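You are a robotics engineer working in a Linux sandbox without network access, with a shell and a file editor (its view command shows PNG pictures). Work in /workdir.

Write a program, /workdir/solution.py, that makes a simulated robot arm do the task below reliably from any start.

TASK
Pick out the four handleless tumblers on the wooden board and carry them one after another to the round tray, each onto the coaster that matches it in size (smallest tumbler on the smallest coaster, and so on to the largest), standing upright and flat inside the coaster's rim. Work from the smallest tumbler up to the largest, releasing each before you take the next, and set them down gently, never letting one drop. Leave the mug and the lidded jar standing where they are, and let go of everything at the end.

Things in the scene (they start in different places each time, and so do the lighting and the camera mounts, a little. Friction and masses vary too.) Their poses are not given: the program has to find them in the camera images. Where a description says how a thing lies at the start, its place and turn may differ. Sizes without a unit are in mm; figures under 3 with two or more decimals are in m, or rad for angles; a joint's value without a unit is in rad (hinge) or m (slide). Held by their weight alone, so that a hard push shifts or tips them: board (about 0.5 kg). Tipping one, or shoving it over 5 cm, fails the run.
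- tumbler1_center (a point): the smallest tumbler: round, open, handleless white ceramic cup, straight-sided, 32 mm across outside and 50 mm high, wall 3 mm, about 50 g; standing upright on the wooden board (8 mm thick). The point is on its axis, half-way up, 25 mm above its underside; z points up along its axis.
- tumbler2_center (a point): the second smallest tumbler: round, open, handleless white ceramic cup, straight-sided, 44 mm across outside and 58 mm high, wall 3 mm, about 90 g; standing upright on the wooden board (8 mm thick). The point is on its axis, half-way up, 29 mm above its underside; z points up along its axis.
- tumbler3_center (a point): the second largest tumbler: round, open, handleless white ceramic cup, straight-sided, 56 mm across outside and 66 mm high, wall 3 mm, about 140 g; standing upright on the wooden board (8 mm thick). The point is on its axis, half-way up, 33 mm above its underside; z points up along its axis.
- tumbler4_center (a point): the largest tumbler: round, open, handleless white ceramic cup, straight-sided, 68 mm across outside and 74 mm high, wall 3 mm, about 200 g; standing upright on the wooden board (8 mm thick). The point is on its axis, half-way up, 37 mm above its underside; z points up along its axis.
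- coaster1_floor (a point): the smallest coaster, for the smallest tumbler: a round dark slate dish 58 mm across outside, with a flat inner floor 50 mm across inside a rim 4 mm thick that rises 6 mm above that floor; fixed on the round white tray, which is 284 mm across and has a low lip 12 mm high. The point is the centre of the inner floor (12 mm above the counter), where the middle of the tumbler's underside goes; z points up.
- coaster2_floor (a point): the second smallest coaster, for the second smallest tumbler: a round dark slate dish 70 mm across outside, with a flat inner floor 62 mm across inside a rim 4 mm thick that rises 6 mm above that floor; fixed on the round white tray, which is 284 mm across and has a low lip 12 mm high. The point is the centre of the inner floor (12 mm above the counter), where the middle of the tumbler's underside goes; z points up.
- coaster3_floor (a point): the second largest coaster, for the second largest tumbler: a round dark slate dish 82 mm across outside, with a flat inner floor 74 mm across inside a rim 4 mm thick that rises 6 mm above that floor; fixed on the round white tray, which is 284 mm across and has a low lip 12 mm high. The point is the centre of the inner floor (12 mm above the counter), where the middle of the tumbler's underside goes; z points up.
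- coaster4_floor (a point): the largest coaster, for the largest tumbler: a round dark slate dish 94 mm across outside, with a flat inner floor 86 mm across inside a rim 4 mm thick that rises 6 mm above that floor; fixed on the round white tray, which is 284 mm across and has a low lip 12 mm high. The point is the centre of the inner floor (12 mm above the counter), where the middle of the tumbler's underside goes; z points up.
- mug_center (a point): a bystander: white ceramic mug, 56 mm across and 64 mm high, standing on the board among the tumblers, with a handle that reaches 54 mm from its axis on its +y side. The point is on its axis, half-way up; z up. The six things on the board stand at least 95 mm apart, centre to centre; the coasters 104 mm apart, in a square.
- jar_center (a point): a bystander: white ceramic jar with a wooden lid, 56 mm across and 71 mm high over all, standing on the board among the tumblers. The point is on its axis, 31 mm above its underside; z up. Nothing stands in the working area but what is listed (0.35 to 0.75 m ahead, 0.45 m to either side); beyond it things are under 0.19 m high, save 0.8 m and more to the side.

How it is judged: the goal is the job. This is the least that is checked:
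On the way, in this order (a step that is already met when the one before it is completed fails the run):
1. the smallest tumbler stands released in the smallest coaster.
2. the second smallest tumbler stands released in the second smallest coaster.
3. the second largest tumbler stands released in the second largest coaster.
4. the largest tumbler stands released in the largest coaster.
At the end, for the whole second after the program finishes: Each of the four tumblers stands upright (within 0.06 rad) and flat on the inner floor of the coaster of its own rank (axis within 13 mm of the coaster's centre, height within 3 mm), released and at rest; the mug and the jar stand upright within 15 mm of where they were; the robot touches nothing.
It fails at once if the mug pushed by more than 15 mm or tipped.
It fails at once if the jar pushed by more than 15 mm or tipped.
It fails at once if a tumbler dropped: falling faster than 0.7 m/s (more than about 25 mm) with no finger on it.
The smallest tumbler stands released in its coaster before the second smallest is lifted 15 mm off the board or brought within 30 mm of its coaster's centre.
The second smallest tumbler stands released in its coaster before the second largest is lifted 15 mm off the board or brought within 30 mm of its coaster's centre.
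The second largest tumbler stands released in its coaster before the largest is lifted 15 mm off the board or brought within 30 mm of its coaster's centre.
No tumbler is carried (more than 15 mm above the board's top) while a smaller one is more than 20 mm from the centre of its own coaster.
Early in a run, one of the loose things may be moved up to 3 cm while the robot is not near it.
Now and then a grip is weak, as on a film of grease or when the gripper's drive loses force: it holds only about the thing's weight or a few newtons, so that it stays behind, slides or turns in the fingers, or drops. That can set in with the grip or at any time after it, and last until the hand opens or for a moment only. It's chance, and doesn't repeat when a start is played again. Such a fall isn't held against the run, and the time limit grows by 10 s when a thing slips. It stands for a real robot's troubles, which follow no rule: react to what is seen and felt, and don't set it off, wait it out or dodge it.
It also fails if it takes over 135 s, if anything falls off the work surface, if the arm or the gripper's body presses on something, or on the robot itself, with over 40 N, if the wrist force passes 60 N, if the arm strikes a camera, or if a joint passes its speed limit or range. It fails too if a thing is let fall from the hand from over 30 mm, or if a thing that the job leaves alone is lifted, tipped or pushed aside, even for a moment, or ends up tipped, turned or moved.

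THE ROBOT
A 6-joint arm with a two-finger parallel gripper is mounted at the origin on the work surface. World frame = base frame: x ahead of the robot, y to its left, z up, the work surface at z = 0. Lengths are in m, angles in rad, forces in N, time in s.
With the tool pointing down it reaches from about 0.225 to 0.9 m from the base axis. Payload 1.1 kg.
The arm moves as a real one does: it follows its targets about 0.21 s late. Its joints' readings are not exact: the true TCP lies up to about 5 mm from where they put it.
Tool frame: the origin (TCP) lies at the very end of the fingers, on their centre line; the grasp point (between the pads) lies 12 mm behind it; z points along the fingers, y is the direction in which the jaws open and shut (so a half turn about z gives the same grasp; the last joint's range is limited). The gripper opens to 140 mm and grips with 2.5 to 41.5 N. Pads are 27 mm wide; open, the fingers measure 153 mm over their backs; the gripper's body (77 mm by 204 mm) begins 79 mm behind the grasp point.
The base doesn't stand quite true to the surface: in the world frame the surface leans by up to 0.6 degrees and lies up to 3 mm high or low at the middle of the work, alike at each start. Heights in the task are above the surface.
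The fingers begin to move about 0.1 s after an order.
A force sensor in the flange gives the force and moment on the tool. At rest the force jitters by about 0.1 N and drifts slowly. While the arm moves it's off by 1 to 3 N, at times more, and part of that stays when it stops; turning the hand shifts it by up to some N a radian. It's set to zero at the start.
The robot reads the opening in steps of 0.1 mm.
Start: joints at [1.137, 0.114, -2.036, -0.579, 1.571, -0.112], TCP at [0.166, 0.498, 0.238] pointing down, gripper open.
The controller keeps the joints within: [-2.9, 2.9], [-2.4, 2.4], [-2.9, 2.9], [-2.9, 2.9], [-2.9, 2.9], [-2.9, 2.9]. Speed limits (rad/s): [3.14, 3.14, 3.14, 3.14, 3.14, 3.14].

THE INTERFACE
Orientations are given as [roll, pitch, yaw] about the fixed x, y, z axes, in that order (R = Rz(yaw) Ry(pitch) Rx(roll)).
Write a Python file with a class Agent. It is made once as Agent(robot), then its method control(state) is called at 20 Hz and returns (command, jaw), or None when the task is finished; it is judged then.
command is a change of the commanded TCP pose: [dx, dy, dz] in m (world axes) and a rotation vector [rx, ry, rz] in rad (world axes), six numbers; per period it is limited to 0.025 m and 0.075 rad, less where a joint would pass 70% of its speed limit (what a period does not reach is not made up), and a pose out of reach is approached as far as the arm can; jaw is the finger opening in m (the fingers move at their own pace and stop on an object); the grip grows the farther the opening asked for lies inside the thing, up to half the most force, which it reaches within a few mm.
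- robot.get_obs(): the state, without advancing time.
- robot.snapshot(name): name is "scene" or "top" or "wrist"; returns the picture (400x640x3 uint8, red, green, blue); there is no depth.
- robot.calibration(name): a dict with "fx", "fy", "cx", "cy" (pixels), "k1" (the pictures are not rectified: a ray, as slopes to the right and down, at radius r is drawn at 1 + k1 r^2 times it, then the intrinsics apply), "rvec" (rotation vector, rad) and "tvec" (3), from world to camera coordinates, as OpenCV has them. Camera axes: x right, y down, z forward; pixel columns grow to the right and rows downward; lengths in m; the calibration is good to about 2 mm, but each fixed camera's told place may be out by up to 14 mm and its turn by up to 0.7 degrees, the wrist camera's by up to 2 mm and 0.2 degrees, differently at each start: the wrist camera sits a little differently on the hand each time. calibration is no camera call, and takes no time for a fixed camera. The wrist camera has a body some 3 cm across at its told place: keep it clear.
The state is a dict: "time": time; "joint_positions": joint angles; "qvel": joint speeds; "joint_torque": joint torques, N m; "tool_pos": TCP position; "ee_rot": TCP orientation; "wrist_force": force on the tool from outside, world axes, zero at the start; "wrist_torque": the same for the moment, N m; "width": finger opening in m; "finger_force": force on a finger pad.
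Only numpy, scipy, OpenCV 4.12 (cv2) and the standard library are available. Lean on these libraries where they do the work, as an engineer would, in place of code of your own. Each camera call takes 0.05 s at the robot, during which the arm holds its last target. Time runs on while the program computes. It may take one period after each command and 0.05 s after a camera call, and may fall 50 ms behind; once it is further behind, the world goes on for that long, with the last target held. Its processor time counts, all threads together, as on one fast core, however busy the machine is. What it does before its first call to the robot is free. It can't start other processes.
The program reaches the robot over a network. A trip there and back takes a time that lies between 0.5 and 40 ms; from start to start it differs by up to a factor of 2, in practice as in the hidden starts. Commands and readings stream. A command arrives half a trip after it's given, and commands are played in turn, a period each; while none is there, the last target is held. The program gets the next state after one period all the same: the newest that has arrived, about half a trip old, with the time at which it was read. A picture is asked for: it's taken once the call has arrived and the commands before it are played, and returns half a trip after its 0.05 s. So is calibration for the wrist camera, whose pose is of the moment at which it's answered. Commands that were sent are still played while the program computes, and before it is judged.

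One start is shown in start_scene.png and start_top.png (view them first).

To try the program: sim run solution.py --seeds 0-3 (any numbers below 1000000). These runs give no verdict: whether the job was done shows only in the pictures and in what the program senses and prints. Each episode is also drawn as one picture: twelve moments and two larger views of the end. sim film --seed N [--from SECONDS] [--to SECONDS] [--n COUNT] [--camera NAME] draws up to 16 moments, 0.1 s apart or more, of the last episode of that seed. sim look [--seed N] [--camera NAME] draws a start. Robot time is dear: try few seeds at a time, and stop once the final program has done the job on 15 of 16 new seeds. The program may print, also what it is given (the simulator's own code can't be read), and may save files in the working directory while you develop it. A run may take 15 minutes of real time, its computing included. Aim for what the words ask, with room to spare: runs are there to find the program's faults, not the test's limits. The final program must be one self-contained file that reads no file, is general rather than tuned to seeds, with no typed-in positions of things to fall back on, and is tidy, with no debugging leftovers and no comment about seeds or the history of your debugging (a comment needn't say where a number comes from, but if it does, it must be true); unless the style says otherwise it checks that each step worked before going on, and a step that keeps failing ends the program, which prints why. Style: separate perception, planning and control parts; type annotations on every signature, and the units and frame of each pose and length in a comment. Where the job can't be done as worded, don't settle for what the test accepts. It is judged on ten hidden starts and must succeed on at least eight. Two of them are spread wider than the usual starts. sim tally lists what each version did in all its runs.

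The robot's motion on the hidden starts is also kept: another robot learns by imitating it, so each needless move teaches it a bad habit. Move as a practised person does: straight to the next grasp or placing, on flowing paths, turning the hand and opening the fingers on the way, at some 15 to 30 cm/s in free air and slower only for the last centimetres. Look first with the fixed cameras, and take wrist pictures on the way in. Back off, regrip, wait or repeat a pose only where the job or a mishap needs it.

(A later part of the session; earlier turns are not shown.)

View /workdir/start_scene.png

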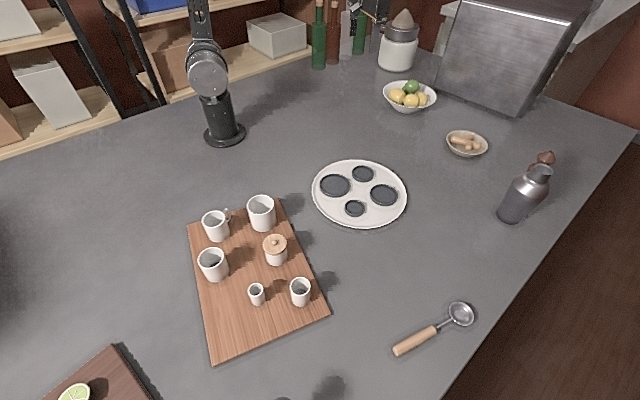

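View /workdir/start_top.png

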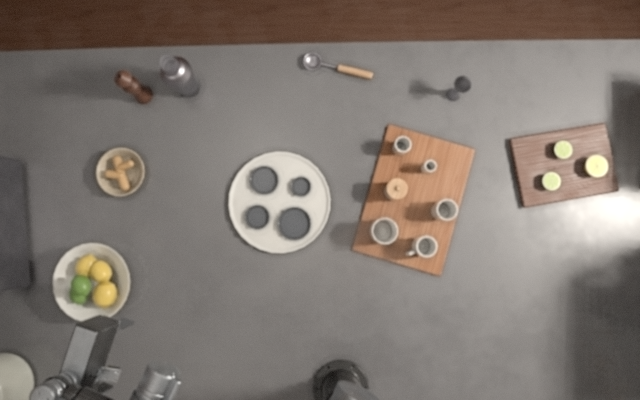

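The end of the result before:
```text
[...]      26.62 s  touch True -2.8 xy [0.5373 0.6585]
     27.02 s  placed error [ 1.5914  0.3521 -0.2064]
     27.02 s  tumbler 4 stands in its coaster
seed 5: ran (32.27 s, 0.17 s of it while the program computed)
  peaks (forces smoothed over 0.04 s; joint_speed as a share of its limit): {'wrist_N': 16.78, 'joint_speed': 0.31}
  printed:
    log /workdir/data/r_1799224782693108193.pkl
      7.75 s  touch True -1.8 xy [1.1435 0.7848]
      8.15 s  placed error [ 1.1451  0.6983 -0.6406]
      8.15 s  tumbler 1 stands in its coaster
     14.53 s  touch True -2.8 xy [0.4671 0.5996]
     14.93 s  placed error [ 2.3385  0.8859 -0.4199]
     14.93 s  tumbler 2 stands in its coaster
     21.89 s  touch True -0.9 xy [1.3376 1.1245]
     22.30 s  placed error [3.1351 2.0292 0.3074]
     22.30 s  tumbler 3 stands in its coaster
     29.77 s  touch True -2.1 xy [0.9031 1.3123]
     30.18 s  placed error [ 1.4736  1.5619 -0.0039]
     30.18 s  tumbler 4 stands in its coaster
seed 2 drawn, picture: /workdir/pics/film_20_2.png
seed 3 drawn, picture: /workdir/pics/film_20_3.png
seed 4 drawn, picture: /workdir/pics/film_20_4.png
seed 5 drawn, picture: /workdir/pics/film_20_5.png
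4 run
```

```bash
cd /workdir; python3 lg.py 2562443 32.5 33.3;  python3 lg.py 2562443 18.7 22;cp m.png m1.png; python3 lg.py 2091202 18.8 20.1
```

View /workdir/pics/film_20_3.png

```text
32.50 [0.3736 0.24   0.0376 0.9348 0.    ] [0.3744 0.2371 0.0535] 0.060 0.0665 20.8 [ 0.4 -1.2 -3.4] 0.000
32.55 [0.3736 0.24   0.0367 0.9348 0.    ] [0.3737 0.2382 0.0487] 0.060 0.0665 20.8 [-0.2 -1.  -3.6] 0.000
32.60 [0.3736 0.24   0.0358 0.9348 0.    ] [0.3734 0.2389 0.0453] 0.060 0.0665 20.8 [ 0.5 -1.7 -2.7] 0.000
32.65 [0.3736 0.24   0.0349 0.9348 0.    ] [0.3736 0.2395 0.0429] 0.060 0.0665 20.8 [ 0.2 -0.9 -2.3] 0.001
32.70 [0.3736 0.24   0.034  0.9348 0.    ] [0.3738 0.2399 0.0413] 0.060 0.0665 20.8 [ 0.7 -0.6 -1.9] 0.000
32.75 [0.3736 0.24   0.0331 0.9348 0.    ] [0.3741 0.2402 0.04  ] 0.060 0.0665 20.8 [ 0.3 -0.3 -1.8] 0.000
32.80 [0.3736 0.24   0.0322 0.9348 0.    ] [0.3742 0.2404 0.0388] 0.060 0.0665 20.8 [ 0.1 -0.9 -1.9] 0.000
32.85 [0.3736 0.24   0.0313 0.9348 0.    ] [0.3743 0.2405 0.0377] 0.060 0.0665 20.8 [ 0.3 -0.7 -2.3] 0.000
32.90 [0.3736 0.24   0.0304 0.9348 0.    ] [0.3743 0.2406 0.0366] 0.060 0.0665 20.8 [ 0.8 -0.9 -2.2] 0.000
32.95 [0.3736 0.24   0.0307 0.9348 0.    ] [0.3748 0.2408 0.036 ] 0.088 0.0665 20.7 [-1.9 -1.5 10.2] 0.000
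33.00 [0.3736 0.24   0.032  0.9348 0.    ] [0.3757 0.2412 0.0359] 0.088 0.0665 20.7 [-2.4 -1.7 14. ] 0.000
33.05 [0.3737 0.2401 0.0325 0.9348 0.    ] [0.3764 0.2416 0.0359] 0.088 0.0665 20.7 [-3.4 -2.5 19.5] 0.000
33.10 [0.3745 0.2405 0.035  0.9348 0.    ] [0.3755 0.2412 0.0347] 0.088 0.0711 0.0 [ 0.1 -0.1  0.3] 0.000
33.15 [0.3756 0.2412 0.0385 0.9348 0.    ] [0.375  0.241  0.0338] 0.088 0.0799 0.0 [ 0.3 -0.6 -0.3] 0.000
33.20 [0.3763 0.2416 0.0409 0.9348 0.    ] [0.3746 0.2408 0.0335] 0.088 0.0851 0.0 [ 0.3 -0.4 -0.3] 0.001
33.25 [0.3764 0.2416 0.0416 0.9348 0.    ] [0.3739 0.2405 0.0334] 0.088 0.0870 0.0 [ 0.4 -0.4 -0.8] 0.012
18.71 [ 0.4509 -0.3473  0.029   0.9348  0.    ] [ 0.4515 -0.3463  0.032 ] 0.048 0.0760 0.0 [ 0.  -0.  -0.8] 0.000
18.76 [ 0.4509 -0.3473  0.029   0.9348  0.    ] [ 0.4516 -0.3466  0.0316] 0.048 0.0713 0.0 [ 0.1 -0.2 -0.6] 0.000
18.81 [ 0.4509 -0.3473  0.029   0.9348  0.    ] [ 0.4517 -0.3467  0.0313] 0.048 0.0625 0.0 [ 0.4 -0.2 -0.5] 0.000
18.86 [ 0.4509 -0.3473  0.0297  0.9348  0.    ] [ 0.4517 -0.3468  0.0311] 0.048 0.0540 20.4 [-0.6  0.9  2.2] 0.004
18.91 [ 0.4509 -0.3473  0.034   0.9348  0.    ] [ 0.4518 -0.347   0.0311] 0.048 0.0540 20.7 [-0.1  0.4  2.4] 0.019
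19.01 [ 0.4509 -0.3473  0.0398  0.9348  0.    ] [ 0.4519 -0.347   0.0311] 0.048 0.0540 20.7 [-0.1  0.5  2.4] 0.001
19.06 [ 0.4509 -0.3473  0.048   0.9348  0.    ] [ 0.4518 -0.347   0.0312] 0.048 0.0536 22.1 [ 0.6 -0.8 -0.6] 0.000
19.11 [ 0.4509 -0.3473  0.048   0.9348  0.    ] [ 0.4512 -0.3465  0.0314] 0.048 0.0537 6.5 [ 0.3 -0.4 -1.9] 0.001
19.16 [ 0.4509 -0.3474  0.0465  0.9348  0.    ] [ 0.4505 -0.3459  0.0332] 0.048 0.0537 5.6 [ 0.6 -0.8 -3. ] 0.014
19.26 [ 0.4509 -0.3474  0.0428  0.9348  0.    ] [ 0.4504 -0.3459  0.0408] 0.048 0.0540 5.4 [ 0.  -0.8 -0.5] 0.000
19.31 [ 0.4509 -0.3474  0.0383  0.9348  0.    ] [ 0.4508 -0.3462  0.044 ] 0.048 0.0541 5.4 [ 0.4 -0.8 -1.3] 0.000
19.36 [ 0.4509 -0.3474  0.0353  0.9348  0.    ] [ 0.4511 -0.3465  0.0456] 0.048 0.0541 5.4 [-0.  -1.  -0.6] 0.001
19.41 [ 0.4509 -0.3474  0.0339  0.9348  0.    ] [ 0.4513 -0.3466  0.0456] 0.048 0.0541 5.4 [-0.1 -0.7  0.3] 0.000
19.46 [ 0.4509 -0.3474  0.033   0.9348  0.    ] [ 0.4513 -0.3467  0.0443] 0.048 0.0541 5.4 [-0.1 -0.4 -0.1] 0.000
19.51 [ 0.4509 -0.3474  0.0321  0.9348  0.    ] [ 0.4515 -0.3468  0.0421] 0.048 0.0540 5.4 [ 0.4 -1.1 -0.6] 0.000
19.56 [ 0.4509 -0.3474  0.0312  0.9348  0.    ] [ 0.4515 -0.3469  0.0396] 0.048 0.0540 5.4 [ 1.1 -0.6 -0.1] 0.001
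19.61 [ 0.4509 -0.3474  0.0303  0.9348  0.    ] [ 0.4515 -0.3468  0.0375] 0.048 0.0539 5.4 [ 0.2 -0.6 -0. ] 0.000
19.66 [ 0.4509 -0.3474  0.0294  0.9348  0.    ] [ 0.4515 -0.3468  0.0358] 0.048 0.0539 5.4 [ 0.1 -0.6  0.4] 0.001
19.71 [ 0.4509 -0.3474  0.0285  0.9348  0.    ] [ 0.4515 -0.3469  0.0344] 0.048 0.0539 5.4 [ 0.2 -0.3  0.2] 0.001
19.76 [ 0.4509 -0.3474  0.0276  0.9348  0.    ] [ 0.4515 -0.3469  0.0333] 0.048 0.0539 5.4 [ 0.5 -0.6  0.3] 0.000
19.81 [ 0.4509 -0.3474  0.0267  0.9348  0.    ] [ 0.4515 -0.3469  0.0323] 0.048 0.0537 5.4 [ 0.6 -0.6  0.3] 0.000
19.86 [ 0.4509 -0.3474  0.0258  0.9348  0.    ] [ 0.4515 -0.3469  0.0314] 0.048 0.0537 5.4 [ 0.7 -0.3  0.4] 0.000
19.91 [ 0.4509 -0.3474  0.0249  0.9348  0.    ] [ 0.4516 -0.3469  0.0305] 0.048 0.0537 5.4 [ 0.4 -0.2  0.5] 0.000
19.96 [ 0.4509 -0.3474  0.024   0.9348  0.    ] [ 0.4515 -0.3469  0.0296] 0.048 0.0537 5.4 [ 0.1 -0.3  0.6] 0.001
20.01 [ 0.4509 -0.3474  0.0231  0.9348  0.    ] [ 0.4515 -0.3469  0.0287] 0.048 0.0537 5.4 [ 0.5 -0.1  0.7] 0.000
20.06 [ 0.4509 -0.3474  0.0222  0.9348  0.    ] [ 0.4516 -0.3469  0.0278] 0.048 0.0537 5.4 [ 0.2 -0.3  0.3] 0.001
20.11 [ 0.4509 -0.3474  0.0213  0.9348  0.    ] [ 0.4516 -0.3469  0.0269] 0.048 0.0537 5.4 [ 0.4 -1.1 -0.3] 0.000
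20.16 [ 0.4509 -0.3474  0.0204  0.9348  0.    ] [ 0.4515 -0.3469  0.0259] 0.048 0.0536 5.4 [ 0.4 -1.1  0. ] 0.000
20.21 [ 0.4509 -0.3474  0.0191  0.9348  0.    ] [ 0.4515 -0.3468  0.025 ] 0.048 0.0536 5.4 [ 0.1 -1.1  0.5] 0.000
20.26 [ 0.4509 -0.3474  0.0196  0.9348  0.    ] [ 0.4514 -0.3468  0.024 ] 0.076 0.0536 5.4 [ 0.3 -1.5  0.3] 0.036
20.36 [ 0.4509 -0.3474  0.0207  0.9348  0.    ] [ 0.4513 -0.3468  0.0221] 0.076 0.0536 5.4 [-0.  -0.5  0.2] 0.000
20.41 [ 0.4509 -0.3474  0.0217  0.9348  0.    ] [ 0.4512 -0.3467  0.0213] 0.076 0.0536 5.4 [ 0.3 -0.7 -0.1] 0.000
20.46 [ 0.4509 -0.3474  0.0221  0.9348  0.    ] [ 0.4509 -0.3465  0.0206] 0.076 0.0583 0.0 [ 0.4 -0.5 -1.1] 0.000
20.51 [ 0.4509 -0.3474  0.0221  0.9348  0.    ] [ 0.4508 -0.3464  0.0205] 0.076 0.0671 0.0 [ 0.2 -0.5 -0.4] 0.000
20.56 [ 0.4509 -0.3474  0.0221  0.9348  0.    ] [ 0.4508 -0.3464  0.0206] 0.076 0.0729 0.0 [ 0.4 -0.3 -1. ] 0.000
20.61 [ 0.4509 -0.3474  0.0221  0.9348  0.    ] [ 0.4509 -0.3465  0.021 ] 0.076 0.0749 0.0 [ 0.7 -0.4 -0.3] 0.000
20.66 [ 0.4508 -0.3473  0.0233  0.9348  0.    ] [ 0.4509 -0.3465  0.0214] 0.076 0.0756 0.0 [ 0.3 -0.8 -0.8] 0.014
20.76 [ 0.4506 -0.3472  0.026   0.9348  0.    ] [ 0.4509 -0.3465  0.022 ] 0.076 0.0759 0.0 [ 0.  -0.9 -0.6] 0.000
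20.81 [ 0.4504 -0.347   0.0285  0.9348  0.    ] [ 0.4509 -0.3465  0.0223] 0.076 0.0760 0.0 [ 0.3 -0.7 -0.8] 0.000
20.86 [ 0.4503 -0.347   0.0293  0.9348  0.    ] [ 0.4508 -0.3465  0.0228] 0.076 0.0760 0.0 [ 0.3 -1.  -1. ] 0.000
20.91 [ 0.4503 -0.347   0.0293  0.9348  0.    ] [ 0.4508 -0.3464  0.0239] 0.076 0.0760 0.0 [ 0.7 -0.7 -1. ] 0.000
20.96 [ 0.4503 -0.347   0.0293  0.9348  0.    ] [ 0.4508 -0.3465  0.0255] 0.048 0.0760 0.0 [ 0.5 -0.3 -0.6] 0.001
21.01 [ 0.4503 -0.347   0.0293  0.9348  0.    ] [ 0.451  -0.3466  0.0272] 0.048 0.0760 0.0 [ 0.5 -0.3 -1. ] 0.000
21.06 [ 0.4503 -0.347   0.0293  0.9348  0.    ] [ 0.4511 -0.3467  0.0285] 0.048 0.0760 0.0 [ 0.1 -0.6 -1. ] 0.000
21.11 [ 0.4503 -0.347   0.0293  0.9348  0.    ] [ 0.4511 -0.3467  0.0294] 0.048 0.0713 0.0 [-0.1 -0.6 -0.7] 0.000
21.16 [ 0.4503 -0.347   0.0293  0.9348  0.    ] [ 0.4511 -0.3467  0.0298] 0.048 0.0625 0.0 [ 0.2 -0.8 -0.7] 0.000
21.21 [ 0.4503 -0.347   0.0293  0.9348  0.    ] [ 0.451  -0.3466  0.03  ] 0.048 0.0537 2.7 [ 0.7 -0.5  1.6] 0.000
21.26 [ 0.4503 -0.347   0.03    0.9348  0.    ] [ 0.4509 -0.3465  0.0299] 0.048 0.0536 20.8 [ 0.1 -0.9 -0.7] 0.003
21.31 [ 0.4503 -0.347   0.0343  0.9348  0.    ] [ 0.4508 -0.3464  0.03  ] 0.048 0.0536 20.8 [ 0.3 -1.  -0.5] 0.018
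21.42 [ 0.4503 -0.347   0.0401  0.9348  0.    ] [ 0.4505 -0.3462  0.03  ] 0.048 0.0536 20.8 [ 0.5 -1.1 -1.4] 0.000
21.47 [ 0.4503 -0.347   0.0483  0.9348  0.    ] [ 0.4502 -0.3459  0.0301] 0.048 0.0536 20.8 [ 0.2 -0.5 -2.2] 0.000
21.52 [ 0.4503 -0.347   0.0586  0.9348  0.    ] [ 0.4499 -0.3456  0.0312] 0.048 0.0536 20.8 [ 0.9 -0.4 -2.5] 0.000
21.57 [ 0.4503 -0.347   0.076   0.9348  0.    ] [ 0.4496 -0.3453  0.0337] 0.048 0.0536 20.8 [ 0.  -0.9 -2.5] 0.001
21.62 [ 0.4504 -0.3464  0.0922  0.9348  0.    ] [ 0.4492 -0.3449  0.038 ] 0.048 0.0536 20.8 [-0.1 -0.9 -3.4] 0.017
21.72 [ 0.4509 -0.3443  0.1008  0.9348  0.    ] [ 0.4492 -0.3449  0.0532] 0.048 0.0536 20.8 [ 0.5 -0.6 -0.5] 0.001
21.77 [ 0.4518 -0.3402  0.1069  0.9348  0.    ] [ 0.4497 -0.3454  0.0624] 0.048 0.0536 20.8 [ 1.  -0.6 -1.8] 0.001
21.82 [ 0.4542 -0.3294  0.1117  0.9348  0.    ] [ 0.4498 -0.3455  0.0719] 0.048 0.0536 20.8 [ 0.5 -1.1 -1.5] 0.000
21.87 [ 0.4573 -0.3137  0.1126  0.9348  0.    ] [ 0.4499 -0.3452  0.0815] 0.048 0.0536 20.8 [ 0.8 -1.7 -2. ] 0.022
21.97 [ 0.4596 -0.3015  0.1126  0.9348  0.    ] [ 0.4516 -0.3404  0.0983] 0.048 0.0536 20.8 [-0.2  0.1 -1.6] 0.003
18.85 [ 0.6076 -0.1369  0.0587  1.249   0.    ] [ 0.6077 -0.1197  0.0597] 0.048 0.0536 16.1 [ 0.6 -0.6 -2.3] 0.000
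18.90 [ 0.6076 -0.1369  0.0583  1.249   0.    ] [ 0.6076 -0.1254  0.0597] 0.048 0.0536 16.1 [ 0.1 -1.2 -0.6] 0.000
18.95 [ 0.6076 -0.1369  0.054   1.249   0.    ] [ 0.6076 -0.1293  0.0596] 0.048 0.0536 16.1 [ 0.7 -0.4 -1.3] 0.001
19.00 [ 0.6079 -0.1375  0.0455  1.249   0.    ] [ 0.6076 -0.1317  0.0595] 0.048 0.0536 16.1 [ 0.4  0.2 -0.8] 0.021
19.10 [ 0.6088 -0.1388  0.0405  1.249   0.    ] [ 0.6075 -0.1339  0.058 ] 0.048 0.0536 16.1 [ 0.6  0.2 -1.3] 0.000
19.15 [ 0.6096 -0.1401  0.0375  1.249   0.    ] [ 0.6078 -0.1345  0.0564] 0.048 0.0536 16.1 [ 0.7  0.6 -0.5] 0.000
19.20 [ 0.6098 -0.1405  0.0362  1.249   0.    ] [ 0.6083 -0.1351  0.0538] 0.048 0.0536 16.1 [ 0.3  0.  -0.5] 0.000
19.25 [ 0.6098 -0.1405  0.0353  1.249   0.    ] [ 0.6086 -0.1358  0.0499] 0.048 0.0536 16.1 [ 0.1  0.5 -0.8] 0.000
19.30 [ 0.6098 -0.1405  0.0344  1.249   0.    ] [ 0.6087 -0.1366  0.0457] 0.048 0.0536 16.1 [ 1.2 -0.2 -1.3] 0.000
19.35 [ 0.6098 -0.1405  0.0335  1.249   0.    ] [ 0.6087 -0.1374  0.042 ] 0.048 0.0536 16.1 [ 0.3  0.5 -0.5] 0.000
19.40 [ 0.6098 -0.1405  0.0326  1.249   0.    ] [ 0.6089 -0.138   0.0393] 0.048 0.0536 16.1 [ 0.1  0.3 -1. ] 0.000
19.45 [ 0.6098 -0.1405  0.0317  1.249   0.    ] [ 0.6092 -0.1385  0.0375] 0.048 0.0536 16.1 [-0.2  0.6 -1.3] 0.000
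19.50 [ 0.6098 -0.1405  0.0308  1.249   0.    ] [ 0.6095 -0.1389  0.0363] 0.048 0.0536 16.1 [ 0.5  0.4 -0.8] 0.001
19.55 [ 0.6098 -0.1405  0.0299  1.249   0.    ] [ 0.6098 -0.1392  0.0354] 0.048 0.0536 16.1 [ 0.5  0.8 -1. ] 0.000
19.60 [ 0.6098 -0.1405  0.029   1.249   0.    ] [ 0.61   -0.1394  0.0345] 0.048 0.0536 16.1 [ 0.3  0.6 -0.9] 0.000
19.65 [ 0.6098 -0.1405  0.0281  1.249   0.    ] [ 0.6101 -0.1395  0.0337] 0.048 0.0536 16.1 [ 0.4  0.8 -1. ] 0.001
19.70 [ 0.6098 -0.1405  0.0272  1.249   0.    ] [ 0.6103 -0.1397  0.0329] 0.048 0.0536 16.1 [-0.2  0.1  1.6] 0.000
19.75 [ 0.6098 -0.1405  0.0263  1.249   0.    ] [ 0.6107 -0.1398  0.0323] 0.048 0.0536 16.1 [-0.3  0.7  1.7] 0.000
19.80 [ 0.6098 -0.1405  0.025   1.249   0.    ] [ 0.6108 -0.1399  0.0316] 0.048 0.0536 16.1 [-0.6  0.9  1.7] 0.000
19.85 [ 0.6098 -0.1405  0.0236  1.249   0.    ] [ 0.6108 -0.1399  0.0307] 0.048 0.0536 16.1 [-0.5  0.2  1.6] 0.020
19.95 [ 0.6098 -0.1405  0.024   1.249   0.    ] [ 0.6123 -0.1404  0.0304] 0.076 0.0536 20.7 [-2.4  2.  11.1] 0.001
20.00 [ 0.6098 -0.1405  0.0256  1.249   0.    ] [ 0.613  -0.1406  0.0304] 0.076 0.0536 20.7 [-2.5  1.5 13.4] 0.000
20.05 [ 0.6098 -0.1405  0.0278  1.249   0.    ] [ 0.6136 -0.1408  0.0304] 0.076 0.0536 20.7 [-2.7  1.3 15. ] 0.000
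20.10 [ 0.6098 -0.1405  0.0294  1.249   0.    ] [ 0.6128 -0.1406  0.0289] 0.076 0.0582 0.0 [ 0.8  0.6 -0.1] 0.000
```

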